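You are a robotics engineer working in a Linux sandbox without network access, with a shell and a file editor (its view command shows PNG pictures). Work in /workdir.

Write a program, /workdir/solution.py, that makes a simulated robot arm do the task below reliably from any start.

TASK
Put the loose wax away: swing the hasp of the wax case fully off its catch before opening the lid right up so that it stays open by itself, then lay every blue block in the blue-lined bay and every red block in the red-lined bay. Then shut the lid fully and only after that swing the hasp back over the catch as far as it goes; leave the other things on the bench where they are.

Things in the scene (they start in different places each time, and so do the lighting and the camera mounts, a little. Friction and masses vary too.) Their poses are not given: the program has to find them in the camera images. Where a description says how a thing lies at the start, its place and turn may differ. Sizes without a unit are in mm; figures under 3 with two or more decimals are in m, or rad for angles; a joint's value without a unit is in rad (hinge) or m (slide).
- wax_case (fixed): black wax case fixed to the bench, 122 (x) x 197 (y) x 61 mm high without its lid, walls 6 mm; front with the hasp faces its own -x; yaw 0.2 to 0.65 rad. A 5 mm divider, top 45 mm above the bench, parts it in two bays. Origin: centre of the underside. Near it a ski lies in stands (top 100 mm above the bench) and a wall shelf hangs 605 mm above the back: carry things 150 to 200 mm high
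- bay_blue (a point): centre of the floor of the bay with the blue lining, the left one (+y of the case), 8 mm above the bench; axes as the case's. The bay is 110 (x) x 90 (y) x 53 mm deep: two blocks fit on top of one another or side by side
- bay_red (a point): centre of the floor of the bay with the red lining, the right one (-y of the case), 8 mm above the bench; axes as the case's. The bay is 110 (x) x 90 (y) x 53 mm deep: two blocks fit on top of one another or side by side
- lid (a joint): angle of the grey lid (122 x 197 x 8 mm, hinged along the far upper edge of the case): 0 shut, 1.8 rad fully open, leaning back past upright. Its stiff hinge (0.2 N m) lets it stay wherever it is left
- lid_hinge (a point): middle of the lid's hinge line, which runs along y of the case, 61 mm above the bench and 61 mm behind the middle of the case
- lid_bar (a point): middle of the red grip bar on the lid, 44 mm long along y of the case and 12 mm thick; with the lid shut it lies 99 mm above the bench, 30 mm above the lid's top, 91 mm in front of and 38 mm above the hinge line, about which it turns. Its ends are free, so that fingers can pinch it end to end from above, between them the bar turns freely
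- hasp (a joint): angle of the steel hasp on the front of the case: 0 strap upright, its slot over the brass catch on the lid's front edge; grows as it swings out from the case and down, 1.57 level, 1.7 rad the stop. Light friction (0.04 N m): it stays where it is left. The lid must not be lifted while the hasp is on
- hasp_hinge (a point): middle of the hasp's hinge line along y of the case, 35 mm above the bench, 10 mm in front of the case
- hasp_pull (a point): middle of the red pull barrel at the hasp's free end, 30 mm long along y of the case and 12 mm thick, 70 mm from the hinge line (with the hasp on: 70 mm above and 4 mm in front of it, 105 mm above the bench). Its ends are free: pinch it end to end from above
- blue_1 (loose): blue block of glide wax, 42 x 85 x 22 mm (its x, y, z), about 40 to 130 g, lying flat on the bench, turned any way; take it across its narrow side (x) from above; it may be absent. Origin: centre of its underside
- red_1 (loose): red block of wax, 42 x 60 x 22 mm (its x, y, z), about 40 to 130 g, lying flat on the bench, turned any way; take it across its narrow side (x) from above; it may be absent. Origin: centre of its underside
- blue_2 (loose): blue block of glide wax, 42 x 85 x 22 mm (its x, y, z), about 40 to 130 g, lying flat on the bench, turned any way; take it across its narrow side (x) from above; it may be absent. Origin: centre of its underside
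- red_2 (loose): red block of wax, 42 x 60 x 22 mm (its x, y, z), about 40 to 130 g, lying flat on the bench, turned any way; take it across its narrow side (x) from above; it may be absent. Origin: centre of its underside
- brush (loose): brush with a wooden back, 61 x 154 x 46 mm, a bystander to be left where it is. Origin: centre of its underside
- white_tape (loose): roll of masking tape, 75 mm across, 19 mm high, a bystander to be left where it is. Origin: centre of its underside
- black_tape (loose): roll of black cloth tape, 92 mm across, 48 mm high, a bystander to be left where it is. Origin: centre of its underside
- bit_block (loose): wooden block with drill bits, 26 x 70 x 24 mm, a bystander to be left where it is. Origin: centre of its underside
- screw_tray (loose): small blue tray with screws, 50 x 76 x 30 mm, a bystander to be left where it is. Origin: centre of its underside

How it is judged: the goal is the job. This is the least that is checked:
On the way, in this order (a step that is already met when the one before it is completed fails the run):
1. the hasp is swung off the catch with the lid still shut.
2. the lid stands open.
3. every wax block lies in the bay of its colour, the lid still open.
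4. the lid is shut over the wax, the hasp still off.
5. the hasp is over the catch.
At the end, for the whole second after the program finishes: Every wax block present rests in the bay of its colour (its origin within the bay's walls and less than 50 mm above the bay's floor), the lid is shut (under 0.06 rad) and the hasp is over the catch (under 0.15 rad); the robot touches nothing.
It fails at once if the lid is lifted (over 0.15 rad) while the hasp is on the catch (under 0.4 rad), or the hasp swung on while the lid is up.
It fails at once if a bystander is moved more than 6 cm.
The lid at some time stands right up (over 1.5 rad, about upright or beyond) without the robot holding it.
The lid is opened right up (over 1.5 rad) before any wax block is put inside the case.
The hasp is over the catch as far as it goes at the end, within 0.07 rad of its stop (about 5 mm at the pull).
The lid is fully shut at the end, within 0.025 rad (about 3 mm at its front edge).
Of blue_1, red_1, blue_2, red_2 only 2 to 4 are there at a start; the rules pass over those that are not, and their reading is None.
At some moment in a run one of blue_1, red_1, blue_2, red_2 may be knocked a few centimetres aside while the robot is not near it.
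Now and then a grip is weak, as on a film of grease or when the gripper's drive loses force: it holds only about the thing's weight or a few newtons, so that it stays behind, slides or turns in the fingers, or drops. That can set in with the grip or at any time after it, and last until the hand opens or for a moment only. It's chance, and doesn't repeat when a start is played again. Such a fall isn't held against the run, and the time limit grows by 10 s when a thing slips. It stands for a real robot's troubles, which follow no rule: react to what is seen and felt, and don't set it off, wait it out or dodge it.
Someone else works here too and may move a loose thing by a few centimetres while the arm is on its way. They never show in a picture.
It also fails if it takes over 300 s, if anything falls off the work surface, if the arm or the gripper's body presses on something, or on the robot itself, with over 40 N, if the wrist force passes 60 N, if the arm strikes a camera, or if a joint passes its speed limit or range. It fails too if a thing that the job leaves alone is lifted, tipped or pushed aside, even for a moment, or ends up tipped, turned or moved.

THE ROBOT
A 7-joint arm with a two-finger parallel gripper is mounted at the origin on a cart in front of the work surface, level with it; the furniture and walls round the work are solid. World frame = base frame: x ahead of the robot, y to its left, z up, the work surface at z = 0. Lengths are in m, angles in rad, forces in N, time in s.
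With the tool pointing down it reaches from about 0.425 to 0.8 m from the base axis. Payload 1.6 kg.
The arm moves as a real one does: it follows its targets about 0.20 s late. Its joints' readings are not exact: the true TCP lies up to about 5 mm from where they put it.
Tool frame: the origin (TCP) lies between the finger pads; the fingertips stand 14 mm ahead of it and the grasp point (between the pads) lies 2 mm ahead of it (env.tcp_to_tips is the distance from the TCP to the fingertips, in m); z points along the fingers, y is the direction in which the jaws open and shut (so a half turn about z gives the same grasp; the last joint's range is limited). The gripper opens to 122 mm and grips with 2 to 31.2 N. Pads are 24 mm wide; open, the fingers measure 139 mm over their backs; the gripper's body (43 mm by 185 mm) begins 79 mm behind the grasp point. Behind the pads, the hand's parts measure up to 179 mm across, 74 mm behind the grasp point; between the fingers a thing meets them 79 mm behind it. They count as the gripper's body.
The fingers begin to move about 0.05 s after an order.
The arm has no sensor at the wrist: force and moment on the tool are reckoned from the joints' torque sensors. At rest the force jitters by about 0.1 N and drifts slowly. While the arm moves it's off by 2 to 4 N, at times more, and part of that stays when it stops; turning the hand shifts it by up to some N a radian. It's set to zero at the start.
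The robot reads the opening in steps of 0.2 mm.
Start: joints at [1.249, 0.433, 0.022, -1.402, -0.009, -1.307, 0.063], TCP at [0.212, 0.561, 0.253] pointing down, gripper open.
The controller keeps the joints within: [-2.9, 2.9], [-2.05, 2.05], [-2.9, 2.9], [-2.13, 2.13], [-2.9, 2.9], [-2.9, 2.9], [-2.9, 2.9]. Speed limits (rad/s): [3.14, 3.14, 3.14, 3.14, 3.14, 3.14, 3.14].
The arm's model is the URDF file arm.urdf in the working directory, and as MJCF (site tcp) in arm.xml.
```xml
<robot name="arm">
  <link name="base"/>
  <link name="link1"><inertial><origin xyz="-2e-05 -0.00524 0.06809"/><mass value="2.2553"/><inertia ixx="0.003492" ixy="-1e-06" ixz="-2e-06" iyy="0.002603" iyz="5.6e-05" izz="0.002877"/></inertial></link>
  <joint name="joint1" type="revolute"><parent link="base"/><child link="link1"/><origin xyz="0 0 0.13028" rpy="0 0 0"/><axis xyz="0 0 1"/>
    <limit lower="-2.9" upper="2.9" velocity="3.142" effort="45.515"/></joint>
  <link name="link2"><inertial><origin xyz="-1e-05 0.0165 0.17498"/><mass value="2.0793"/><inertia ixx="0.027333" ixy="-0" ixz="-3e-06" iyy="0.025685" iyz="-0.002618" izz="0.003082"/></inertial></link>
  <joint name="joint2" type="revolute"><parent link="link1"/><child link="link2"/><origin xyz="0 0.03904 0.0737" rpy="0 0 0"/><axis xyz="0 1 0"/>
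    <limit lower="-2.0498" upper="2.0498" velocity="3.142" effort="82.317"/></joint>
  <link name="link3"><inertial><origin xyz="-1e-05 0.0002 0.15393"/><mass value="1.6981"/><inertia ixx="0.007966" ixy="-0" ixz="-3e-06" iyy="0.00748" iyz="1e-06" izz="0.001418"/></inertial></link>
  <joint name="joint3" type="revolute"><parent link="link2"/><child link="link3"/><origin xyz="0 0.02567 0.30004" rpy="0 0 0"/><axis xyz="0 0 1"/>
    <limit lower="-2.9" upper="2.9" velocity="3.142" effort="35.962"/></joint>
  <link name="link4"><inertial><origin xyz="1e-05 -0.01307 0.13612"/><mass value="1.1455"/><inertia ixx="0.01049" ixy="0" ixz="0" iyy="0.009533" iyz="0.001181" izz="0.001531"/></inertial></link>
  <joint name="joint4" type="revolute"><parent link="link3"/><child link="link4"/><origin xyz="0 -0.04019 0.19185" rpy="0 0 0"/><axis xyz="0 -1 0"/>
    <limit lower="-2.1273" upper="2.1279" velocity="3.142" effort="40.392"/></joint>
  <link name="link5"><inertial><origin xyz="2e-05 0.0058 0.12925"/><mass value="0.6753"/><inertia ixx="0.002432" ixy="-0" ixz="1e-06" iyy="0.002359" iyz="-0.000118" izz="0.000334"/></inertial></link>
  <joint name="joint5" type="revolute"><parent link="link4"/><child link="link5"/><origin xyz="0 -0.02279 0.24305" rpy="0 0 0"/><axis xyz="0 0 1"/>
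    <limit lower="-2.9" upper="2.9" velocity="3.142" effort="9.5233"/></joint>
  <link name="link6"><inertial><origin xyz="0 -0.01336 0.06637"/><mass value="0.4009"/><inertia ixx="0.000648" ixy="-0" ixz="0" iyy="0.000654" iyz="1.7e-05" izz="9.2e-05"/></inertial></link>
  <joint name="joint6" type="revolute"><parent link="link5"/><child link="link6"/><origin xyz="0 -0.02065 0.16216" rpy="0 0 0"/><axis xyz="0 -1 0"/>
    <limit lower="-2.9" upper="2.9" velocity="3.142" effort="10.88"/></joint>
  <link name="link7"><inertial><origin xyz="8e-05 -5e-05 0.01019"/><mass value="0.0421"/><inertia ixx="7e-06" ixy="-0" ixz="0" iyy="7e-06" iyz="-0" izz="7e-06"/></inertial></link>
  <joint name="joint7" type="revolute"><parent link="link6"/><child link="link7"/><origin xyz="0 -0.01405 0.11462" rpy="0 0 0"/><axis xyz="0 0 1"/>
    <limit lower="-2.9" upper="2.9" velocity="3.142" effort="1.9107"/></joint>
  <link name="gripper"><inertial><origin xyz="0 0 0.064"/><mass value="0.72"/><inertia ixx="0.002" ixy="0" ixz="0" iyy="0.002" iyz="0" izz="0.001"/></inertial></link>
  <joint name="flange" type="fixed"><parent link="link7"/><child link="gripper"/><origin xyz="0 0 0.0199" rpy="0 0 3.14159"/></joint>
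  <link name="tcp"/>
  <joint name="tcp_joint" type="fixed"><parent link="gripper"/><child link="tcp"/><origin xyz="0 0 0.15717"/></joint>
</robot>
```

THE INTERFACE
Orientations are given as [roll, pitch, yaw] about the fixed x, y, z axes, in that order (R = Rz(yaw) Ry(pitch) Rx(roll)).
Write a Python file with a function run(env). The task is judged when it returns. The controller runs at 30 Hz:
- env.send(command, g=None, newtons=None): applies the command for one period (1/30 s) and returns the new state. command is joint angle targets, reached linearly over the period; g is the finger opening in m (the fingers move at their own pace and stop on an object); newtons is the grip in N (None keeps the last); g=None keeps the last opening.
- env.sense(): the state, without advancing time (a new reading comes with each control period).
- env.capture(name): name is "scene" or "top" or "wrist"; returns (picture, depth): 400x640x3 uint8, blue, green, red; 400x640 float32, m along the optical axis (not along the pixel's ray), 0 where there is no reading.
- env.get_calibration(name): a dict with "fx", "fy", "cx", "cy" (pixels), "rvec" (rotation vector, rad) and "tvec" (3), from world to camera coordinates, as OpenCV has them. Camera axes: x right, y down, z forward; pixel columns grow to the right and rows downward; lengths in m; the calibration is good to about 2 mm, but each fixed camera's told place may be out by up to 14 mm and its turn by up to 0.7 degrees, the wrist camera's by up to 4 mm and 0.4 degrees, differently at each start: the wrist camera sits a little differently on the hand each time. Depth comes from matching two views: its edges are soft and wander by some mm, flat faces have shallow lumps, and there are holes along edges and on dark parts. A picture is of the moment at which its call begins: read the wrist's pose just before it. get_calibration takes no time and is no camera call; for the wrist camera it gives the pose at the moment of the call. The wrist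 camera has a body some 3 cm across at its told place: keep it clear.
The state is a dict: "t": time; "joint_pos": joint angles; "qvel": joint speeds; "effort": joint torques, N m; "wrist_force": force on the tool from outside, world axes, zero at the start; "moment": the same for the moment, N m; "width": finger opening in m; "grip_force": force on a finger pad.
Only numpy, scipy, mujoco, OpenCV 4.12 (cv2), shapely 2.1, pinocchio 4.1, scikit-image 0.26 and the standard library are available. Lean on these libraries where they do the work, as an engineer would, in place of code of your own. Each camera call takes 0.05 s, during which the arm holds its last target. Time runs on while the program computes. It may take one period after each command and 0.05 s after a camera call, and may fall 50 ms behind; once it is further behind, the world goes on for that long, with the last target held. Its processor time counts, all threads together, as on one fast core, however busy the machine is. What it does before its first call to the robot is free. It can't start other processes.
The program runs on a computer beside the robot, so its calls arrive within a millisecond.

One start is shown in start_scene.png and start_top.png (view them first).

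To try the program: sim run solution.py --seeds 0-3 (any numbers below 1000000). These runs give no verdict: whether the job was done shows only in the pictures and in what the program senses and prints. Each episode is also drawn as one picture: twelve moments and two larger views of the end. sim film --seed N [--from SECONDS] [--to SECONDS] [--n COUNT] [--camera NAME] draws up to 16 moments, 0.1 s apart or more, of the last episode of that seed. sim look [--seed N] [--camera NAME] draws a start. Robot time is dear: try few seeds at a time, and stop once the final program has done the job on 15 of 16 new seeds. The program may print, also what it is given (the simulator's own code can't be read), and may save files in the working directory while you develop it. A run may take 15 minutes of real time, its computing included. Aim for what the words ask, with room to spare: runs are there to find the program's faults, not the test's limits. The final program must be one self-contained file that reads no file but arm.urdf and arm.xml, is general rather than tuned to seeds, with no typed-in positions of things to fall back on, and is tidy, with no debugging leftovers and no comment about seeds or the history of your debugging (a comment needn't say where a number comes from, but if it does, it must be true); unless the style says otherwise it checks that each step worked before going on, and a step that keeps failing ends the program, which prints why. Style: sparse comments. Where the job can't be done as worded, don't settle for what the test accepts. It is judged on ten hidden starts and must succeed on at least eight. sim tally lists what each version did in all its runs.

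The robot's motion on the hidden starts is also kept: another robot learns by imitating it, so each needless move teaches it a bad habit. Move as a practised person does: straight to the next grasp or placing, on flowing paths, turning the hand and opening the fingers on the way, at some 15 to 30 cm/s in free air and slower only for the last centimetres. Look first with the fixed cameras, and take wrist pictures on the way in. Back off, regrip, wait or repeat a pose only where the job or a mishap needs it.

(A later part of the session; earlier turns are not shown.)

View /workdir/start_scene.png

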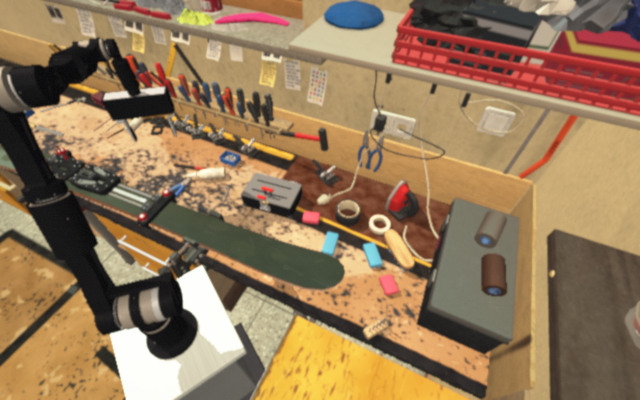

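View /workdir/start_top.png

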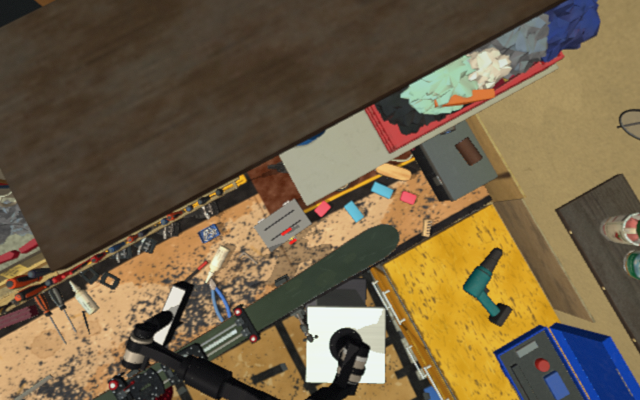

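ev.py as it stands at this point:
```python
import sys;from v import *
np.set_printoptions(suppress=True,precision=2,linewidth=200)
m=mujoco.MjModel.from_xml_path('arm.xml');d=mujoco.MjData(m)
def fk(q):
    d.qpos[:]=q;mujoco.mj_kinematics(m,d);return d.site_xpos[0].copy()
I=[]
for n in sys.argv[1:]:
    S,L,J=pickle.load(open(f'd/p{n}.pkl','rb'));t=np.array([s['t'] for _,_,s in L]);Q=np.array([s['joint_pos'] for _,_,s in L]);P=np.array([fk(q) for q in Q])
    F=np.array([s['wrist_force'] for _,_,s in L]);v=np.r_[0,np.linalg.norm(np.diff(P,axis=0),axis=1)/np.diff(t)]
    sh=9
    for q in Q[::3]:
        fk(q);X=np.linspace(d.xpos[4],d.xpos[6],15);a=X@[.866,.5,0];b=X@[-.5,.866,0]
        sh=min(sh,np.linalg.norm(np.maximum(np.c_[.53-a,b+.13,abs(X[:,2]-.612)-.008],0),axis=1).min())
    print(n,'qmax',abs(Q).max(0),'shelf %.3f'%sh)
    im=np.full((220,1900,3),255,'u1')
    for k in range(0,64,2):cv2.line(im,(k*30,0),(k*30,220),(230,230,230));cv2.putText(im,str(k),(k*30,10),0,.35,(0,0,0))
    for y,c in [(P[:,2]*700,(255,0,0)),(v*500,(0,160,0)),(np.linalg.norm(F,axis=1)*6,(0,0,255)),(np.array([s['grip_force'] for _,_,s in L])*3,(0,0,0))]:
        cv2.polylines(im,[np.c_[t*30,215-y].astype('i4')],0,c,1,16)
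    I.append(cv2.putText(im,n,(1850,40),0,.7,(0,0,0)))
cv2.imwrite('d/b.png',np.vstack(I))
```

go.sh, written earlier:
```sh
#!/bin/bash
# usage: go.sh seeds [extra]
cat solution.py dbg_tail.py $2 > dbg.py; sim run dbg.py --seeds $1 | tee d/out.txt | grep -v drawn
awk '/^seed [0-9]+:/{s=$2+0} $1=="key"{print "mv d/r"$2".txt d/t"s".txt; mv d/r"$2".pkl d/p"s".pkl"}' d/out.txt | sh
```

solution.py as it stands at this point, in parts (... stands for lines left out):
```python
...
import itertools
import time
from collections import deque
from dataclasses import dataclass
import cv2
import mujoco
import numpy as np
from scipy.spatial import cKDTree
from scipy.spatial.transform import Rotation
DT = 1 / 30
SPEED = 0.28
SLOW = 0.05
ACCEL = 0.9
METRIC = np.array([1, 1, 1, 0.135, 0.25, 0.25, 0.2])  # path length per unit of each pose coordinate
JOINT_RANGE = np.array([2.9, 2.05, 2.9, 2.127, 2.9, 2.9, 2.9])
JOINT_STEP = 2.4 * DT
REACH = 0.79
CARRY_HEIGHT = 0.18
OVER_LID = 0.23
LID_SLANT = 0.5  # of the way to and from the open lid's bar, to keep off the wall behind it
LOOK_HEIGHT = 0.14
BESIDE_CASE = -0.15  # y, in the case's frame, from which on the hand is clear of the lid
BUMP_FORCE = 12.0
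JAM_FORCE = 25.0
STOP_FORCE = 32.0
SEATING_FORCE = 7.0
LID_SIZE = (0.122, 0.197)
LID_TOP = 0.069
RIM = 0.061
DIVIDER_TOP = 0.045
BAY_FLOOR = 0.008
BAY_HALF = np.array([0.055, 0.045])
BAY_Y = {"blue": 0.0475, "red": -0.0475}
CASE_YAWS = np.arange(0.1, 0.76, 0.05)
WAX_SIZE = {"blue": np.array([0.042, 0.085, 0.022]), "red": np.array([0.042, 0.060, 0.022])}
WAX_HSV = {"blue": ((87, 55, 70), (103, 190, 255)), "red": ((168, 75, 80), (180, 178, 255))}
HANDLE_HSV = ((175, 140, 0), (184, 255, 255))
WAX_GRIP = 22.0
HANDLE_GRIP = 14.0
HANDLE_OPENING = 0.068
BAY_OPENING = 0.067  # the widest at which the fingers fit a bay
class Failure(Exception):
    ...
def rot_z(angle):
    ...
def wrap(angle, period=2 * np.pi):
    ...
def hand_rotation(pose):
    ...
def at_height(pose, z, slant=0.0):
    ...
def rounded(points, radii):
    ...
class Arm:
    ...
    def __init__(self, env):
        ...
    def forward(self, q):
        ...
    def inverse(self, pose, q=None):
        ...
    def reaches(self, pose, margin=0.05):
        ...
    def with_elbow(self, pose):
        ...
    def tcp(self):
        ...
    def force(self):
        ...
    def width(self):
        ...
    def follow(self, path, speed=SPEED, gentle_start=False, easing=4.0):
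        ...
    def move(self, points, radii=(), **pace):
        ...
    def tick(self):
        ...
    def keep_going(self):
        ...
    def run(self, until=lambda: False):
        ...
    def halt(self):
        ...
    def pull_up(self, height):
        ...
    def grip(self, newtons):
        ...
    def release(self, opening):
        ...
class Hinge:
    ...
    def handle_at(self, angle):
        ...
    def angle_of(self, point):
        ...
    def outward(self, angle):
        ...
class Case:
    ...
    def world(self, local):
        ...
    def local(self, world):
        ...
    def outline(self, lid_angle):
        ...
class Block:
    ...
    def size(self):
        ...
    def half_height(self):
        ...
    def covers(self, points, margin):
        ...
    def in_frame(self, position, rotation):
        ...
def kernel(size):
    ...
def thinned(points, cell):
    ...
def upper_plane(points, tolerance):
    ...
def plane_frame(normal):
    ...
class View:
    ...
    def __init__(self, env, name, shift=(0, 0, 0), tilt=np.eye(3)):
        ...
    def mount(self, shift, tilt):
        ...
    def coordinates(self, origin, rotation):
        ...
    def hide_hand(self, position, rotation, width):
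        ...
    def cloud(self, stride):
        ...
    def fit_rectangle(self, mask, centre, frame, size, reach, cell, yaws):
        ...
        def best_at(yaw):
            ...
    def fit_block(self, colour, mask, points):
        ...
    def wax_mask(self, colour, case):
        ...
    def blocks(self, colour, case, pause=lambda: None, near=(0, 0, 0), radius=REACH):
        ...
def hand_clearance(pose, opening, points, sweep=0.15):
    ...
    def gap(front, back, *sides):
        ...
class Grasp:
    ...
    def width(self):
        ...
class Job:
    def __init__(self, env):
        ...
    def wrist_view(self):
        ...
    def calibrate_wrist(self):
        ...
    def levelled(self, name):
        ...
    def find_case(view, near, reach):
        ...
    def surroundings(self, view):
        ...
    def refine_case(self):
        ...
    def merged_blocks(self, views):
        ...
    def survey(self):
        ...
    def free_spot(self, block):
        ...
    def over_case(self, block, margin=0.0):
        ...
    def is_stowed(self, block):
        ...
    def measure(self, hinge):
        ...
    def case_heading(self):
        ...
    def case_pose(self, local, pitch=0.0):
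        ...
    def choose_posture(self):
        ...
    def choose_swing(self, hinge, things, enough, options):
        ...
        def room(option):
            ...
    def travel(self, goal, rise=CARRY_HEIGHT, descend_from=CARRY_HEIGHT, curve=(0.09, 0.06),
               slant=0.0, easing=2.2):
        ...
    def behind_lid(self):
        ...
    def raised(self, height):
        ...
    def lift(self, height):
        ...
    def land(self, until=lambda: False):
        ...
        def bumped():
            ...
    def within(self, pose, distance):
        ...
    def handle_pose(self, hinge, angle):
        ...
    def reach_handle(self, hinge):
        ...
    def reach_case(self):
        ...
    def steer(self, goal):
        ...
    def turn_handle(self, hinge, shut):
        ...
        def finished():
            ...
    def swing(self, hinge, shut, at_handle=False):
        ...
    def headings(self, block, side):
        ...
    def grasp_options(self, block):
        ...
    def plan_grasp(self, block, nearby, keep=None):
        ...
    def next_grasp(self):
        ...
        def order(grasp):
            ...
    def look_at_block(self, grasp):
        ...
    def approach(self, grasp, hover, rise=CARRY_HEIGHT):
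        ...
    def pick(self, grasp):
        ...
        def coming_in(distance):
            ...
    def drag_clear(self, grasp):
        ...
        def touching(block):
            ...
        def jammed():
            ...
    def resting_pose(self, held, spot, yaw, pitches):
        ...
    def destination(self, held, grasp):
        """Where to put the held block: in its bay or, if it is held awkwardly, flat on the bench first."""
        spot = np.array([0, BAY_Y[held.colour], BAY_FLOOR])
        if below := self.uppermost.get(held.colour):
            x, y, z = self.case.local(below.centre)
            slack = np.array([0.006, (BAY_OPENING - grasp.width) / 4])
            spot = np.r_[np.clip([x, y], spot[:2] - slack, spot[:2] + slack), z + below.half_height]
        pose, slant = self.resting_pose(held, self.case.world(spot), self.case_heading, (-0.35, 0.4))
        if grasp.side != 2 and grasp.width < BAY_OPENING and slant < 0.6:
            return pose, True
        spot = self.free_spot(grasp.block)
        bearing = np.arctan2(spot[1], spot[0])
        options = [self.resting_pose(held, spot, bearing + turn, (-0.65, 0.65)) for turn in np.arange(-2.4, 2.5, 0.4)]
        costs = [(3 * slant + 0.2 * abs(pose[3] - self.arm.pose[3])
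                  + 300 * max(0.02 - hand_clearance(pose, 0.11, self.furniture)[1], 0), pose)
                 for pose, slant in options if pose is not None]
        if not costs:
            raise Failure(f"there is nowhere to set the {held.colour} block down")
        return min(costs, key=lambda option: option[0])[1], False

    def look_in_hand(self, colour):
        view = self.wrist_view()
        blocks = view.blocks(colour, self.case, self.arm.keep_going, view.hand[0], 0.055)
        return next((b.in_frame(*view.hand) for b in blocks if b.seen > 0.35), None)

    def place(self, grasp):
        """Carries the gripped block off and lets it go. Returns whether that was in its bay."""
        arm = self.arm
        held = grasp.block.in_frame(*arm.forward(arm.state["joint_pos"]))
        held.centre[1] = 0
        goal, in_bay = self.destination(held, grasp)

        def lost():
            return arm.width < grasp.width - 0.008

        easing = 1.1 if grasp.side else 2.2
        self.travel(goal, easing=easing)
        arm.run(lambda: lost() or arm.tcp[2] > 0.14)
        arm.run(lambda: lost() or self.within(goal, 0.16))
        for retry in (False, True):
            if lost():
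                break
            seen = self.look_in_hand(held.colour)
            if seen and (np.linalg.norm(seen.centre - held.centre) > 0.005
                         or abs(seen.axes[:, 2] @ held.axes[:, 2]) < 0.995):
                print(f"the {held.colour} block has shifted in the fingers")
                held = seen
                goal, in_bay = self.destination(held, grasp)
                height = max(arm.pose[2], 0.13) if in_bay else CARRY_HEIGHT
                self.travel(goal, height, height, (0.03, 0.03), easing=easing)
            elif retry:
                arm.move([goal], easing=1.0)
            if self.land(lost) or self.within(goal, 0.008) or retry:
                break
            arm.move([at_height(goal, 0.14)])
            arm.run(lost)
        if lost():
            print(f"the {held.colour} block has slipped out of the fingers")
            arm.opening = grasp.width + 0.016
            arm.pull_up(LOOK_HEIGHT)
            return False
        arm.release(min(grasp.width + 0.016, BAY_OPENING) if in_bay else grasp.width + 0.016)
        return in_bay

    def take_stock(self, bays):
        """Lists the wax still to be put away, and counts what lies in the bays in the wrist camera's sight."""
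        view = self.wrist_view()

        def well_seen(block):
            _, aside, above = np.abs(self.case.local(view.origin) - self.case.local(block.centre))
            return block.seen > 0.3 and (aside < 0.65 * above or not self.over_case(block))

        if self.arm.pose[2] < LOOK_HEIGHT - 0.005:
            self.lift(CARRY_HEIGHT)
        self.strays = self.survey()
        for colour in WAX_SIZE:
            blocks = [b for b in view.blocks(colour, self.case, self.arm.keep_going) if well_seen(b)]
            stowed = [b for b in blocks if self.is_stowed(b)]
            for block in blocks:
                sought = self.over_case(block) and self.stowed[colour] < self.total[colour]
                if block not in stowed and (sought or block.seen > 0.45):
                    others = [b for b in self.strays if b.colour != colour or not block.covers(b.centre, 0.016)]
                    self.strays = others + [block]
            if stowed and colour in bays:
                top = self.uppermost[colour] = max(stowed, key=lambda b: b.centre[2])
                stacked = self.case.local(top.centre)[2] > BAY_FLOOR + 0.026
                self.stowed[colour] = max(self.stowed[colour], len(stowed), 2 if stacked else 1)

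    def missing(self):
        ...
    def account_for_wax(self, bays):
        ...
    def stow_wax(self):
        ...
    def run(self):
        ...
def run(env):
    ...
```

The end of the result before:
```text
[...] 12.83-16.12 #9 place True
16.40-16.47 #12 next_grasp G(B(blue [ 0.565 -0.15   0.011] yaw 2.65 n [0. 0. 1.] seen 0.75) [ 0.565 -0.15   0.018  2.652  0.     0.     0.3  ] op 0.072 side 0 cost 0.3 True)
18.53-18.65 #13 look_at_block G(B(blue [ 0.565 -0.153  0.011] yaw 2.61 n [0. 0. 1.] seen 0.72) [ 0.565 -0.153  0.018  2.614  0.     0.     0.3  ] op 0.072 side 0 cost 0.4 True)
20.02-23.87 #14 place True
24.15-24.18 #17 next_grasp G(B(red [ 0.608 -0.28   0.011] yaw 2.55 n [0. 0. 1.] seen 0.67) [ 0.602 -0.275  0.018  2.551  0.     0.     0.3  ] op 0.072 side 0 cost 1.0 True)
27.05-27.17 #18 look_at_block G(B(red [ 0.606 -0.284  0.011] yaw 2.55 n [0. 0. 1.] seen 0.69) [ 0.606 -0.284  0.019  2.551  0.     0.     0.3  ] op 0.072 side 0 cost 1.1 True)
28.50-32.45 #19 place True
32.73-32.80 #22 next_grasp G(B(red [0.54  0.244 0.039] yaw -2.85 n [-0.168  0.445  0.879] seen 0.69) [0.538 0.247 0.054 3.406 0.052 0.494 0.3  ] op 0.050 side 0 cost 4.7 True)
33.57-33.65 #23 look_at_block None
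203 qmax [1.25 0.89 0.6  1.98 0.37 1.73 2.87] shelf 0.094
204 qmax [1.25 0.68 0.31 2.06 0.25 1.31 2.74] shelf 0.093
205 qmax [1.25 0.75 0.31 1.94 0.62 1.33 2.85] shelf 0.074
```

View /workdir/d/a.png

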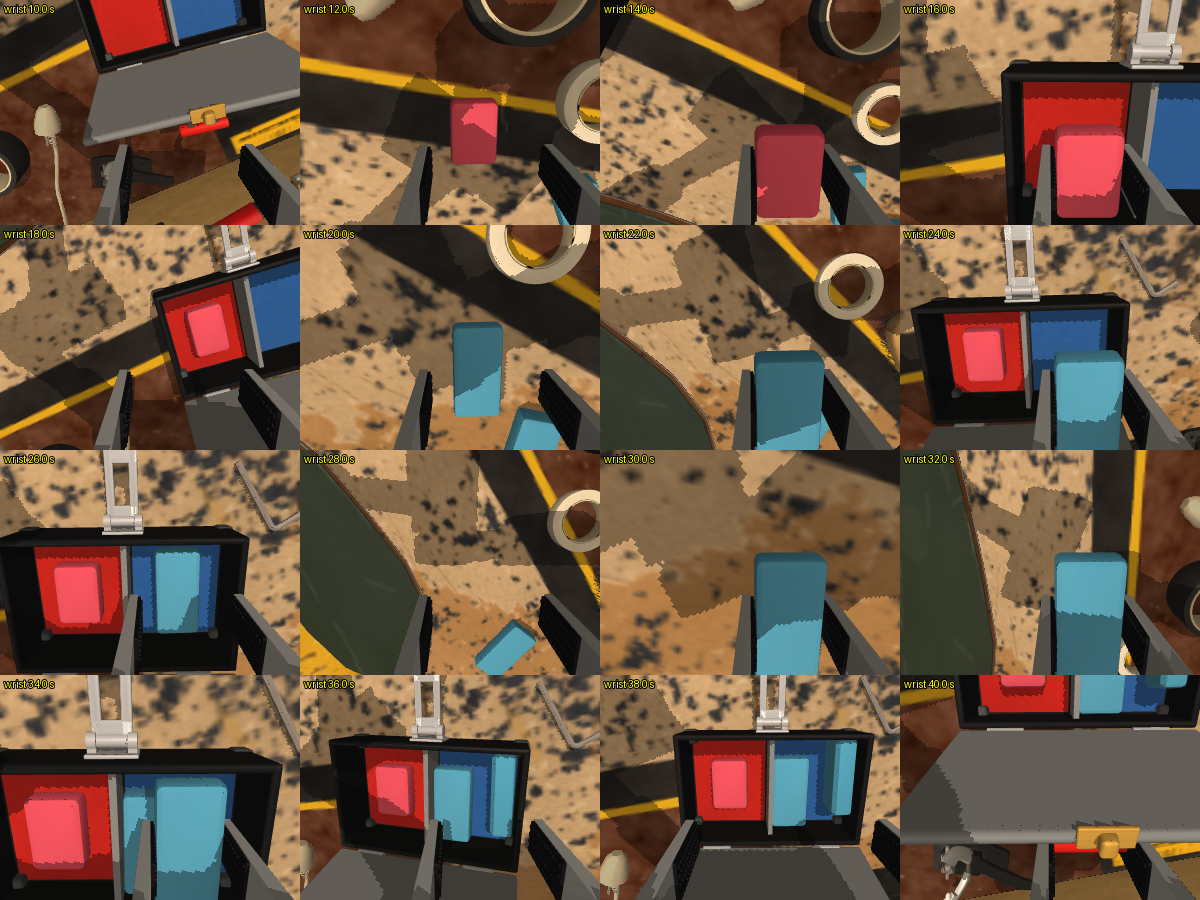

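```bash
cd /workdir; python - <<'E'
exec(open('ed.py').read())
R("slack = np.array([0.006, (BAY_OPENING - grasp.width) / 4])","slack = np.array([BAY_HALF[0] - 0.007 - held.size[1] / 2, (BAY_OPENING - grasp.width) / 2])")
B("    def place(self","    def take_stock",'''    def look_in_bay(self, colour):
        """Finds the block already in the bay anew: it may have been knocked aside."""
        view = self.wrist_view()
        blocks = view.blocks(colour, self.case, self.arm.keep_going, self.case.world([0, BAY_Y[colour], 0.03]), 0.06)
        if stowed := [b for b in blocks if b.seen > 0.35 and self.is_stowed(b)]:
            self.uppermost[colour] = stowed[0]

    def draw_out(self, block):
        """Slides a gripped block out from under anything that overhangs it."""
        arm = self.arm
        roof = self.furniture[self.furniture[:, 2] > block.centre[2] + 0.06] * [1, 1, 0] + [0, 0, block.centre[2]]
        over = roof[block.covers(roof, 0.004)]
        if len(over) < 2 or self.over_case(block, 0.06):
            return
        away = (arm.tcp - over.mean(axis=0)) * [1, 1, 0]
        shifts = np.outer(np.arange(0.01, 0.075, 0.01), away / np.linalg.norm(away))
        shift = next((s for s in shifts if not block.covers(roof - s, 0.008).any()), shifts[-1])
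        raised = at_height(arm.pose, arm.pose[2] + 0.03)
        arm.move([raised, raised + np.r_[shift[:2], 0.01, 0, 0, 0, 0]], [(0.02, 0.02)], gentle_start=True)
        arm.run(lambda: len(arm.queue) < 2)

    def carry(self, goal, in_bay, width, **route):
        """Queues the way to a resting pose; a bay is entered near its middle, well clear of the walls."""
        entry = goal.copy()
        y = self.case.local(goal[:3])[1]
        aside = y - np.sign(y) * BAY_Y["blue"]
        if in_bay and abs(aside) > 0.006:
            entry[:3] += rot_z(self.case.yaw) @ [0, -0.7 * aside, 0.005]
        self.travel(entry, easing=1.1 if width > 0.05 else 2.2, **route)
        if np.any(entry != goal):
            self.arm.queue.extend(np.linspace(entry, goal, 7))

    def place(self, grasp):
        """Carries the gripped block off and lets it go. Returns whether that was in its bay."""
        arm = self.arm
        held = grasp.block.in_frame(*arm.forward(arm.state["joint_pos"]))
        held.centre[1] = 0
        goal, in_bay = self.destination(held, grasp)

        def lost():
            return arm.width < grasp.width - 0.008

        self.draw_out(grasp.block)
        self.carry(goal, in_bay, grasp.width)
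        arm.run(lambda: lost() or arm.tcp[2] > 0.14)
        if in_bay and held.colour in self.uppermost:
            arm.run(lambda: lost() or np.linalg.norm(arm.tcp[:2] - goal[:2]) < 0.11)
            if not lost():
                self.look_in_bay(held.colour)
        arm.run(lambda: lost() or self.within(goal, 0.16))
        for retry in (False, True):
            if lost():
                break
            seen = self.look_in_hand(held.colour)
            if seen and (np.linalg.norm(seen.centre - held.centre) > 0.005
                         or abs(seen.axes[:, 2] @ held.axes[:, 2]) < 0.995):
                print(f"the {held.colour} block has shifted in the fingers")
                held = seen
            revised = self.destination(held, grasp)
            if retry or np.linalg.norm((revised[0] - goal) * METRIC) > 0.004:
                goal, in_bay = revised
                height = max(arm.pose[2], 0.13) if in_bay else CARRY_HEIGHT
                self.carry(goal, in_bay, grasp.width, rise=height, descend_from=height, curve=(0.03, 0.03))
            if self.land(lost) or self.within(goal, 0.008) or retry:
                break
            arm.pull_up(LOOK_HEIGHT)
        opening = grasp.width + 0.016
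        if lost():
            print(f"the {held.colour} block has slipped out of the fingers")
            arm.opening = opening
            arm.pull_up(LOOK_HEIGHT)
            return False
        if in_bay:
            aside = abs(self.case.local(goal[:3])[1] - BAY_Y[held.colour])
            opening = np.clip(BAY_OPENING + 0.002 - 2 * aside, grasp.width + 0.006, opening)
        arm.release(opening)
        return in_bay

''')
W()
E
./go.sh 203-205 | grep -v "rad$"; for s in 203 204 205; do echo == $s; grep "hand\|stock" d/t$s.txt | tail -3 | sed 's/\[B.*)\] {/{/'| cut -c1-250; done; python ev.py 203 204 205; sim film --seed 204 --from 33 --to 37 --n 8 --camera wrist; cp $(ls -t pics/part*204* | head -1) d/a.png
```

View /workdir/d/a.png

```text
seed 203: ran (43.85 s)
  peaks (forces smoothed over 0.04 s; joint_speed as a share of its limit): {'wrist_N': 14.36, 'joint_speed': 0.57}; upsets: ['blue_1 was moved 23 mm at 10.9 s', 'blue_2 knocked at 15.7 s']
  printed:
    in the case: 2 blue, 1 red
    DONE
    key 135724
seed 204: ran (45.63 s, 0.13 s of it while the program computed)
  peaks (forces smoothed over 0.04 s; joint_speed as a share of its limit): {'wrist_N': 14.21, 'joint_speed': 0.55}; upsets: ['blue_1 knocked at 26.7 s']
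  printed:
    in the case: 2 blue, 1 red
    DONE
    key 119841
seed 205: ran (43.43 s)
  peaks (forces smoothed over 0.04 s; joint_speed as a share of its limit): {'wrist_N': 11.12, 'joint_speed': 0.52}; upsets: ['red_1 was moved 21 mm at 10.9 s', 'red_1 knocked at 17.6 s']
  printed:
    in the case: 1 blue, 2 red
    DONE
    key 149358
3 run
== 203
24.18-24.50 #17 take_stock {'blue': 1, 'red': 1} {'blue': array([-0.001,  0.046,  0.019]), 'red': array([ 0.   , -0.048,  0.019])}
31.62-31.70 #23 look_in_hand B(blue [0.026 0.    0.014] yaw 0.00 n [ 0.125  0.004 -0.992] seen 1.00)
33.03-33.32 #26 take_stock {'blue': 2, 'red': 1} [] {'blue': array([-0.001,  0.047,  0.042]), 'red': array([ 0.   , -0.048,  0.019])}
== 204
25.24-25.52 #17 take_stock {'blue': 1, 'red': 1} {'red': array([-0.001, -0.047,  0.018]), 'blue': array([-0.015,  0.048,  0.019])}
33.19-33.27 #20 look_in_hand B(blue [ 0.001 -0.002  0.008] yaw 0.00 n [-0.003  0.004 -1.   ] seen 1.00)
34.94-35.23 #23 take_stock {'blue': 2, 'red': 1} [] {'red': array([-0.001, -0.047,  0.018]), 'blue': array([0.005, 0.035, 0.041])}
== 205
23.82-24.10 #17 take_stock {'blue': 1, 'red': 1} {'red': array([-0.   , -0.048,  0.019]), 'blue': array([0.001, 0.047, 0.019])}
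31.17-31.25 #20 look_in_hand B(red [ 0.    -0.001  0.008] yaw 0.03 n [-0.    -0.001 -1.   ] seen 1.00)
32.85-33.13 #23 take_stock {'blue': 1, 'red': 2} [] {'red': array([ 0.014, -0.062,  0.041]), 'blue': array([0.001, 0.047, 0.019])}
203 qmax [1.25 0.73 0.6  1.98 0.37 1.32 2.88] shelf 0.095
204 qmax [1.25 0.68 0.31 2.06 0.25 1.31 2.75] shelf 0.093
205 qmax [1.25 0.75 0.31 1.94 0.25 1.31 2.85] shelf 0.074
picture: /workdir/pics/part_7_204.png
```

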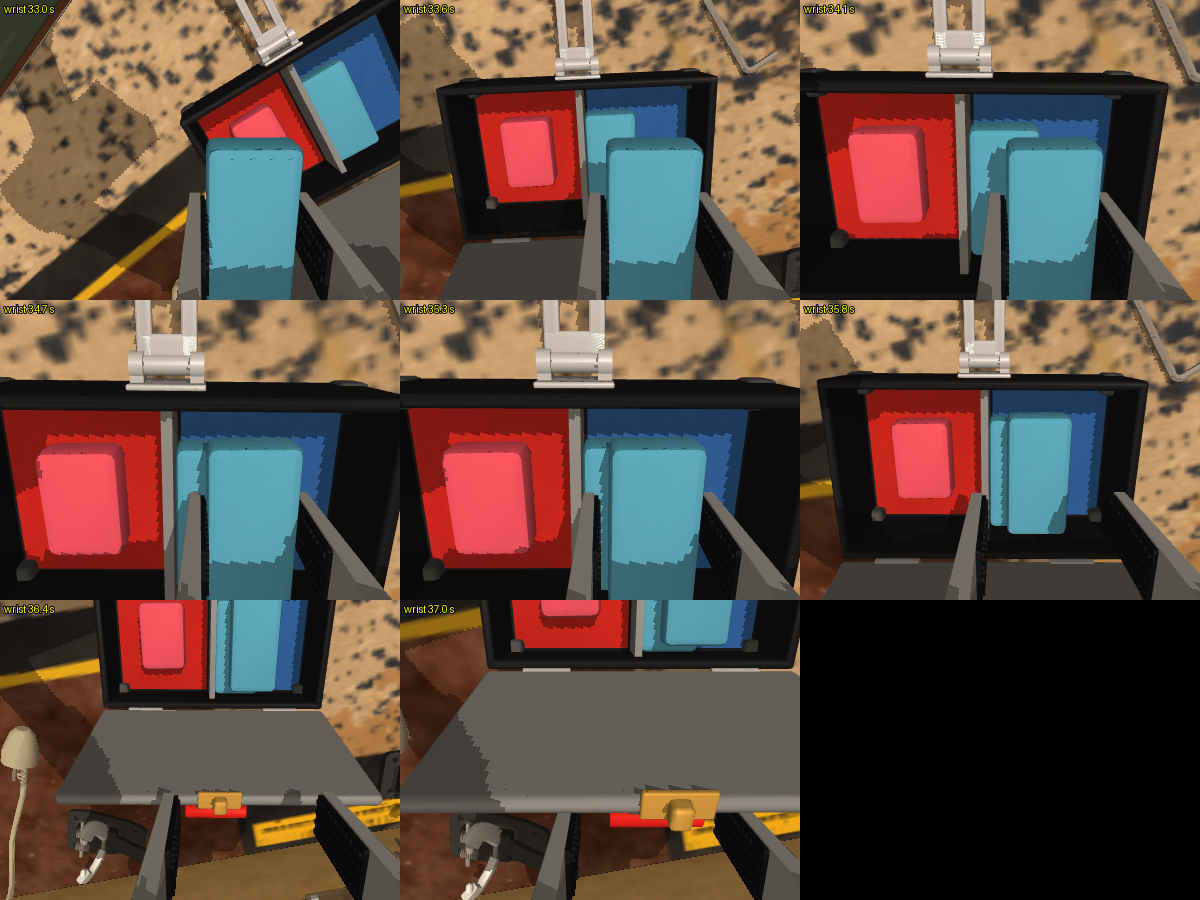

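```bash
cd /workdir; awk 'length>120{print NR": "length}' solution.py; md5sum solution.py; sim run solution.py --seeds 300-307 | grep -v drawn
```

```text
f462ba2245442a8a819f7f1631edec1b  solution.py
seed 300: ran (37.17 s)
  peaks (forces smoothed over 0.04 s; joint_speed as a share of its limit): {'wrist_N': 11.67, 'joint_speed': 0.56}; upsets: ['blue_1 was moved 15 mm at 10.9 s']
  printed:
    hasp at 1.533 rad
    lid at 1.710 rad
    in the case: 1 blue, 1 red
    lid at -0.001 rad
    hasp at -0.025 rad
    done: the wax is put away and the case is latched
seed 301: ran (49.37 s)
  peaks (forces smoothed over 0.04 s; joint_speed as a share of its limit): {'wrist_N': 15.52, 'joint_speed': 0.4}; upsets: ['blue_1 was moved 23 mm at 10.9 s']
  printed:
    hasp at 1.520 rad
    lid at 1.786 rad
    in the case: 2 blue, 2 red
    lid at 0.010 rad
    hasp at -0.023 rad
    done: the wax is put away and the case is latched
seed 302: ran (34.03 s, 0.07 s of it while the program computed)
  peaks (forces smoothed over 0.04 s; joint_speed as a share of its limit): {'wrist_N': 13.62, 'joint_speed': 0.5}; upsets: ['blue_1 was moved 35 mm at 2.7 s']
  printed:
    hasp at 1.507 rad
    lid at 1.787 rad
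    in the case: 1 blue, 1 red
    lid at 0.000 rad
    hasp at -0.023 rad
    done: the wax is put away and the case is latched
seed 303: ran (52.43 s, 0.05 s of it while the program computed)
  peaks (forces smoothed over 0.04 s; joint_speed as a share of its limit): {'wrist_N': 16.79, 'joint_speed': 0.54}
  printed:
    hasp at 1.535 rad
    lid at 1.622 rad
    in the case: 2 blue, 2 red
    lid at -0.002 rad
    hasp at -0.035 rad
    done: the wax is put away and the case is latched
seed 304: ran (54.23 s, 0.05 s of it while the program computed)
  peaks (forces smoothed over 0.04 s; joint_speed as a share of its limit): {'wrist_N': 13.31, 'joint_speed': 0.58}
  printed:
    hasp at 1.517 rad
    lid at 1.606 rad
    in the case: 2 blue, 2 red
    lid at 0.006 rad
    hasp at -0.015 rad
    done: the wax is put away and the case is latched
seed 305: ran (51.42 s, 0.05 s of it while the program computed)
  peaks (forces smoothed over 0.04 s; joint_speed as a share of its limit): {'wrist_N': 9.91, 'joint_speed': 0.55}; upsets: ['blue_1 was moved 32 mm at 11.4 s', 'red_1 knocked at 19.4 s']
  printed:
    hasp at 1.533 rad
    lid at 1.700 rad
    in the case: 2 blue, 2 red
    lid at -0.001 rad
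    hasp at -0.015 rad
    done: the wax is put away and the case is latched
seed 306: ran (50.43 s, 0.06 s of it while the program computed)
  peaks (forces smoothed over 0.04 s; joint_speed as a share of its limit): {'wrist_N': 13.85, 'joint_speed': 0.4}; upsets: ['blue_1 was moved 31 mm at 11.2 s']
  printed:
    hasp at 1.376 rad
    lid at 1.787 rad
    in the case: 2 blue, 2 red
    lid at 0.009 rad
    hasp at -0.031 rad
    done: the wax is put away and the case is latched
seed 307: ran (44.23 s, 0.06 s of it while the program computed)
  peaks (forces smoothed over 0.04 s; joint_speed as a share of its limit): {'wrist_N': 16.92, 'joint_speed': 0.51}
  printed:
    hasp at 1.529 rad
    lid at 1.666 rad
    in the case: 1 blue, 2 red
    lid at 0.001 rad
    hasp at -0.037 rad
    done: the wax is put away and the case is latched
8 run
```

```bash
cd /workdir; sim run solution.py --seeds 308-315 | grep -v drawn; python - <<'E'
import cv2,glob,numpy as np
T=[]
for s in range(300,316):
    im=cv2.imread(glob.glob(f'pics/film_*_{s}.png')[0])
    a=cv2.resize(im[850:1125,130:570],(240,190));b=cv2.resize(im[820:1000,770:1070],(320,190))
    T.append(cv2.putText(np.hstack([a,b]),str(s),(3,18),0,.6,(0,255,0),2))
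T+=[T[0]*0]*2
cv2.imwrite('d/a.png',np.vstack([np.hstack(T[i:i+3]) for i in range(0,18,3)]))
E
```

View /workdir/d/a.png

```text
seed 308: ran (52.33 s, 0.07 s of it while the program computed)
  peaks (forces smoothed over 0.04 s; joint_speed as a share of its limit): {'wrist_N': 14.46, 'joint_speed': 0.53}; upsets: ['blue_1 was moved 21 mm at 2.8 s']
  printed:
    hasp at 1.507 rad
    lid at 1.606 rad
    in the case: 2 blue, 2 red
    lid at 0.008 rad
    hasp at -0.022 rad
    done: the wax is put away and the case is latched
seed 309: ran (33.7 s)
  peaks (forces smoothed over 0.04 s; joint_speed as a share of its limit): {'wrist_N': 10.29, 'joint_speed': 0.54}
  printed:
    hasp at 1.522 rad
    lid at 1.766 rad
    in the case: 1 blue, 1 red
    lid at 0.006 rad
    hasp at -0.009 rad
    done: the wax is put away and the case is latched
seed 310: ran (36.58 s, 0.07 s of it while the program computed)
  peaks (forces smoothed over 0.04 s; joint_speed as a share of its limit): {'wrist_N': 14.14, 'joint_speed': 0.51}
  printed:
    hasp at 1.514 rad
    lid at 1.607 rad
    in the case: 1 blue, 1 red
    lid at 0.009 rad
    hasp at -0.023 rad
    done: the wax is put away and the case is latched
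seed 311: ran (35.1 s, 0.07 s of it while the program computed)
  peaks (forces smoothed over 0.04 s; joint_speed as a share of its limit): {'wrist_N': 16.78, 'joint_speed': 0.52}
  printed:
    hasp at 1.500 rad
    lid at 1.788 rad
    in the case: 1 blue, 1 red
    lid at 0.012 rad
    hasp at -0.030 rad
    done: the wax is put away and the case is latched
seed 312: ran (50.78 s, 0.05 s of it while the program computed)
  peaks (forces smoothed over 0.04 s; joint_speed as a share of its limit): {'wrist_N': 13.22, 'joint_speed': 0.57}; upsets: ['blue_1 was moved 31 mm at 10.5 s', 'red_1 knocked at 22.1 s']
  printed:
    hasp at 1.529 rad
    lid at 1.716 rad
    in the case: 2 blue, 2 red
    lid at 0.004 rad
    hasp at -0.034 rad
    done: the wax is put away and the case is latched
seed 313: ran (43.17 s)
  peaks (forces smoothed over 0.04 s; joint_speed as a share of its limit): {'wrist_N': 9.64, 'joint_speed': 0.57}; upsets: ['blue_1 was moved 16 mm at 18.9 s']
  printed:
    hasp at 1.528 rad
    lid at 1.786 rad
    in the case: 1 blue, 2 red
    lid at 0.003 rad
    hasp at -0.011 rad
    done: the wax is put away and the case is latched
seed 314: ran (29.8 s)
  peaks (forces smoothed over 0.04 s; joint_speed as a share of its limit): {'wrist_N': 35.32, 'joint_speed': 0.54}; upsets: ['blue_2 was moved 18 mm at 12.1 s']
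  printed:
    hasp at 1.513 rad
    lid at 1.612 rad
    in the case: 1 blue, 1 red
    bumped on the way to the lid
    lid at 1.611 rad
    bumped on the way to the lid
    lid at 1.611 rad
    bumped on the way to the lid
    lid at 1.615 rad
    bumped on the way to the lid
    lid at 1.614 rad
    stopped: the lid does not shut
seed 315: ran (49.85 s, 0.05 s of it while the program computed)
  peaks (forces smoothed over 0.04 s; joint_speed as a share of its limit): {'wrist_N': 14.06, 'joint_speed': 0.49}
  printed:
    hasp at 1.512 rad
    lid at 1.717 rad
    in the case: 2 blue, 2 red
    lid at -0.000 rad
    hasp at -0.038 rad
    done: the wax is put away and the case is latched
8 run
```

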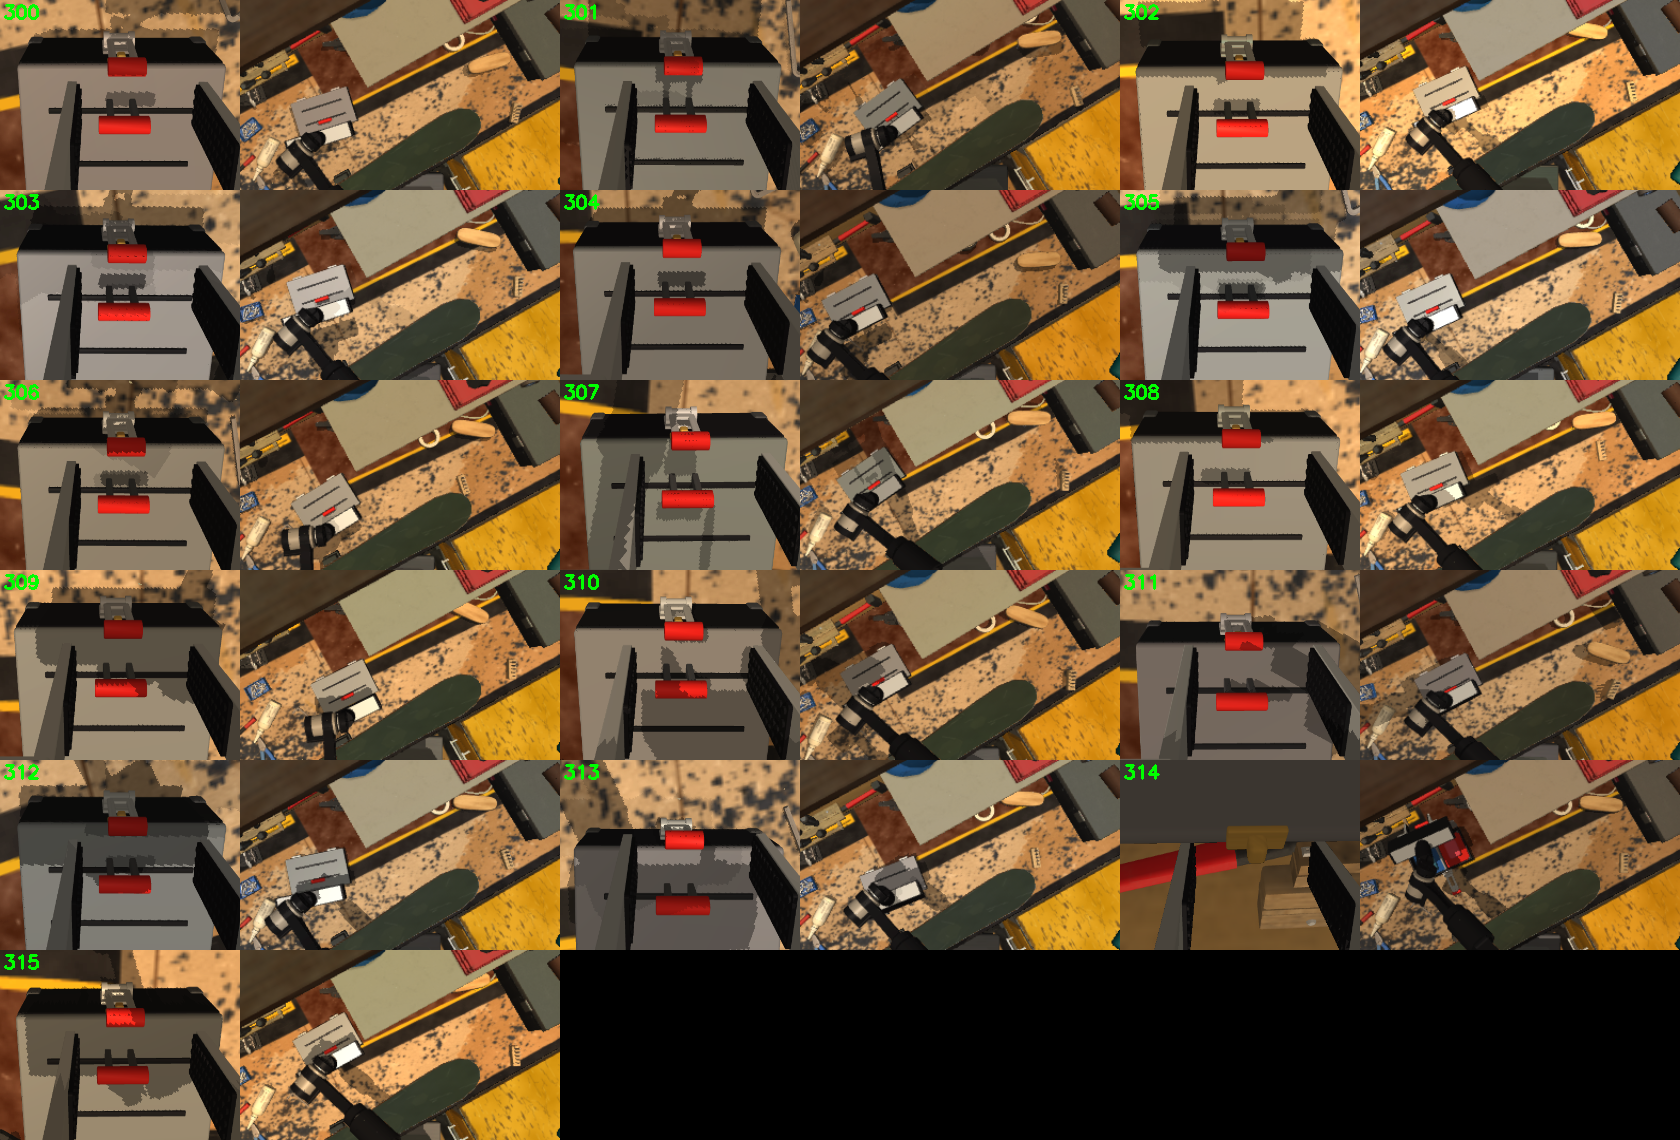

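```bash
cd /workdir; sim film --seed 314 --from 26.4 --to 29.7 --n 12 --camera wrist; cp $(ls -t pics/part*314* | head -1) d/a.png; sim tally solution.py | tail -12; md5sum solution.py
```

View /workdir/d/a.png

```text
picture: /workdir/pics/part_8_314.png
version 7, dbg.py: 8 runs, on seeds 3,8-9,14,18,24,33,35; peak wrist force 15 N, highest fall 1 mm, largest shift of a thing to be left alone 0 mm
version 8, dbg.py: 8 runs, on seeds 1,4-5,7,10,30,32,35; peak wrist force 40 N, highest fall 110 mm, largest shift of a thing to be left alone 0 mm
version 9, dbg.py: 6 runs, on seeds 5,7,23,28,30,32; peak wrist force 60 N, highest fall 122 mm, largest shift of a thing to be left alone 0 mm
version 10, dbg.py: 3 runs, on seeds 19,30-31; peak wrist force 26 N, highest fall 82 mm, largest shift of a thing to be left alone 0 mm
version 11, dbg.py: 2 runs, on seeds 30-31; peak wrist force 10 N, highest fall 86 mm, largest shift of a thing to be left alone 0 mm
version 12, dbg.py: 6 runs, on seeds 6,11,15,17,21,34; peak wrist force 13 N, highest fall 4 mm, largest shift of a thing to be left alone 0 mm
version 13, solution.py: 8 runs, on seeds 100-107; peak wrist force 31 N, highest fall 0 mm, largest shift of a thing to be left alone 0 mm
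version 14, dbg.py: 1 runs, on seeds 104; peak wrist force 30 N, highest fall 0 mm, largest shift of a thing to be left alone 0 mm
version 15, dbg.py: 7 runs, on seeds 9,18,28,104,203-205; peak wrist force 18 N, highest fall 8 mm, largest shift of a thing to be left alone 0 mm
version 16, solution.py: 8 runs, on seeds 200-207; peak wrist force 15 N, highest fall 4 mm, largest shift of a thing to be left alone 0 mm
version 17, dbg.py: 3 runs, on seeds 203-205; peak wrist force 14 N, highest fall 0 mm, largest shift of a thing to be left alone 0 mm
version 18, solution.py as it stands: 16 runs, on seeds 300-315; peak wrist force 35 N, highest fall 7 mm, largest shift of a thing to be left alone 0 mm
f462ba2245442a8a819f7f1631edec1b  solution.py
```

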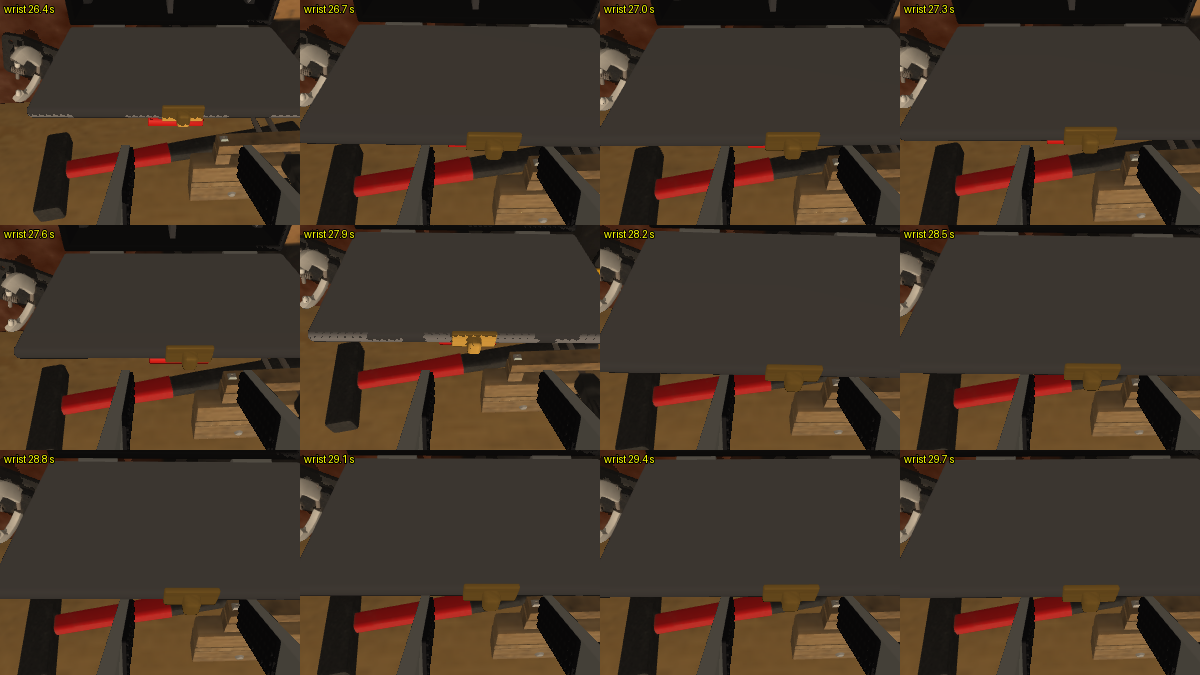

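```bash
cd /workdir; rm -rf d __pycache__ grab.py v.py t[1-5].py p1.py e1.py o[1-5].py off.py dbg.py dbg_tail.py go.sh lg.py sh.py ev.py ed.py inj.py; ls; md5sum solution.py
```

```text
arm.urdf
arm.xml
pics
solution.py
start_scene.png
start_top.png
f462ba2245442a8a819f7f1631edec1b  solution.py
```

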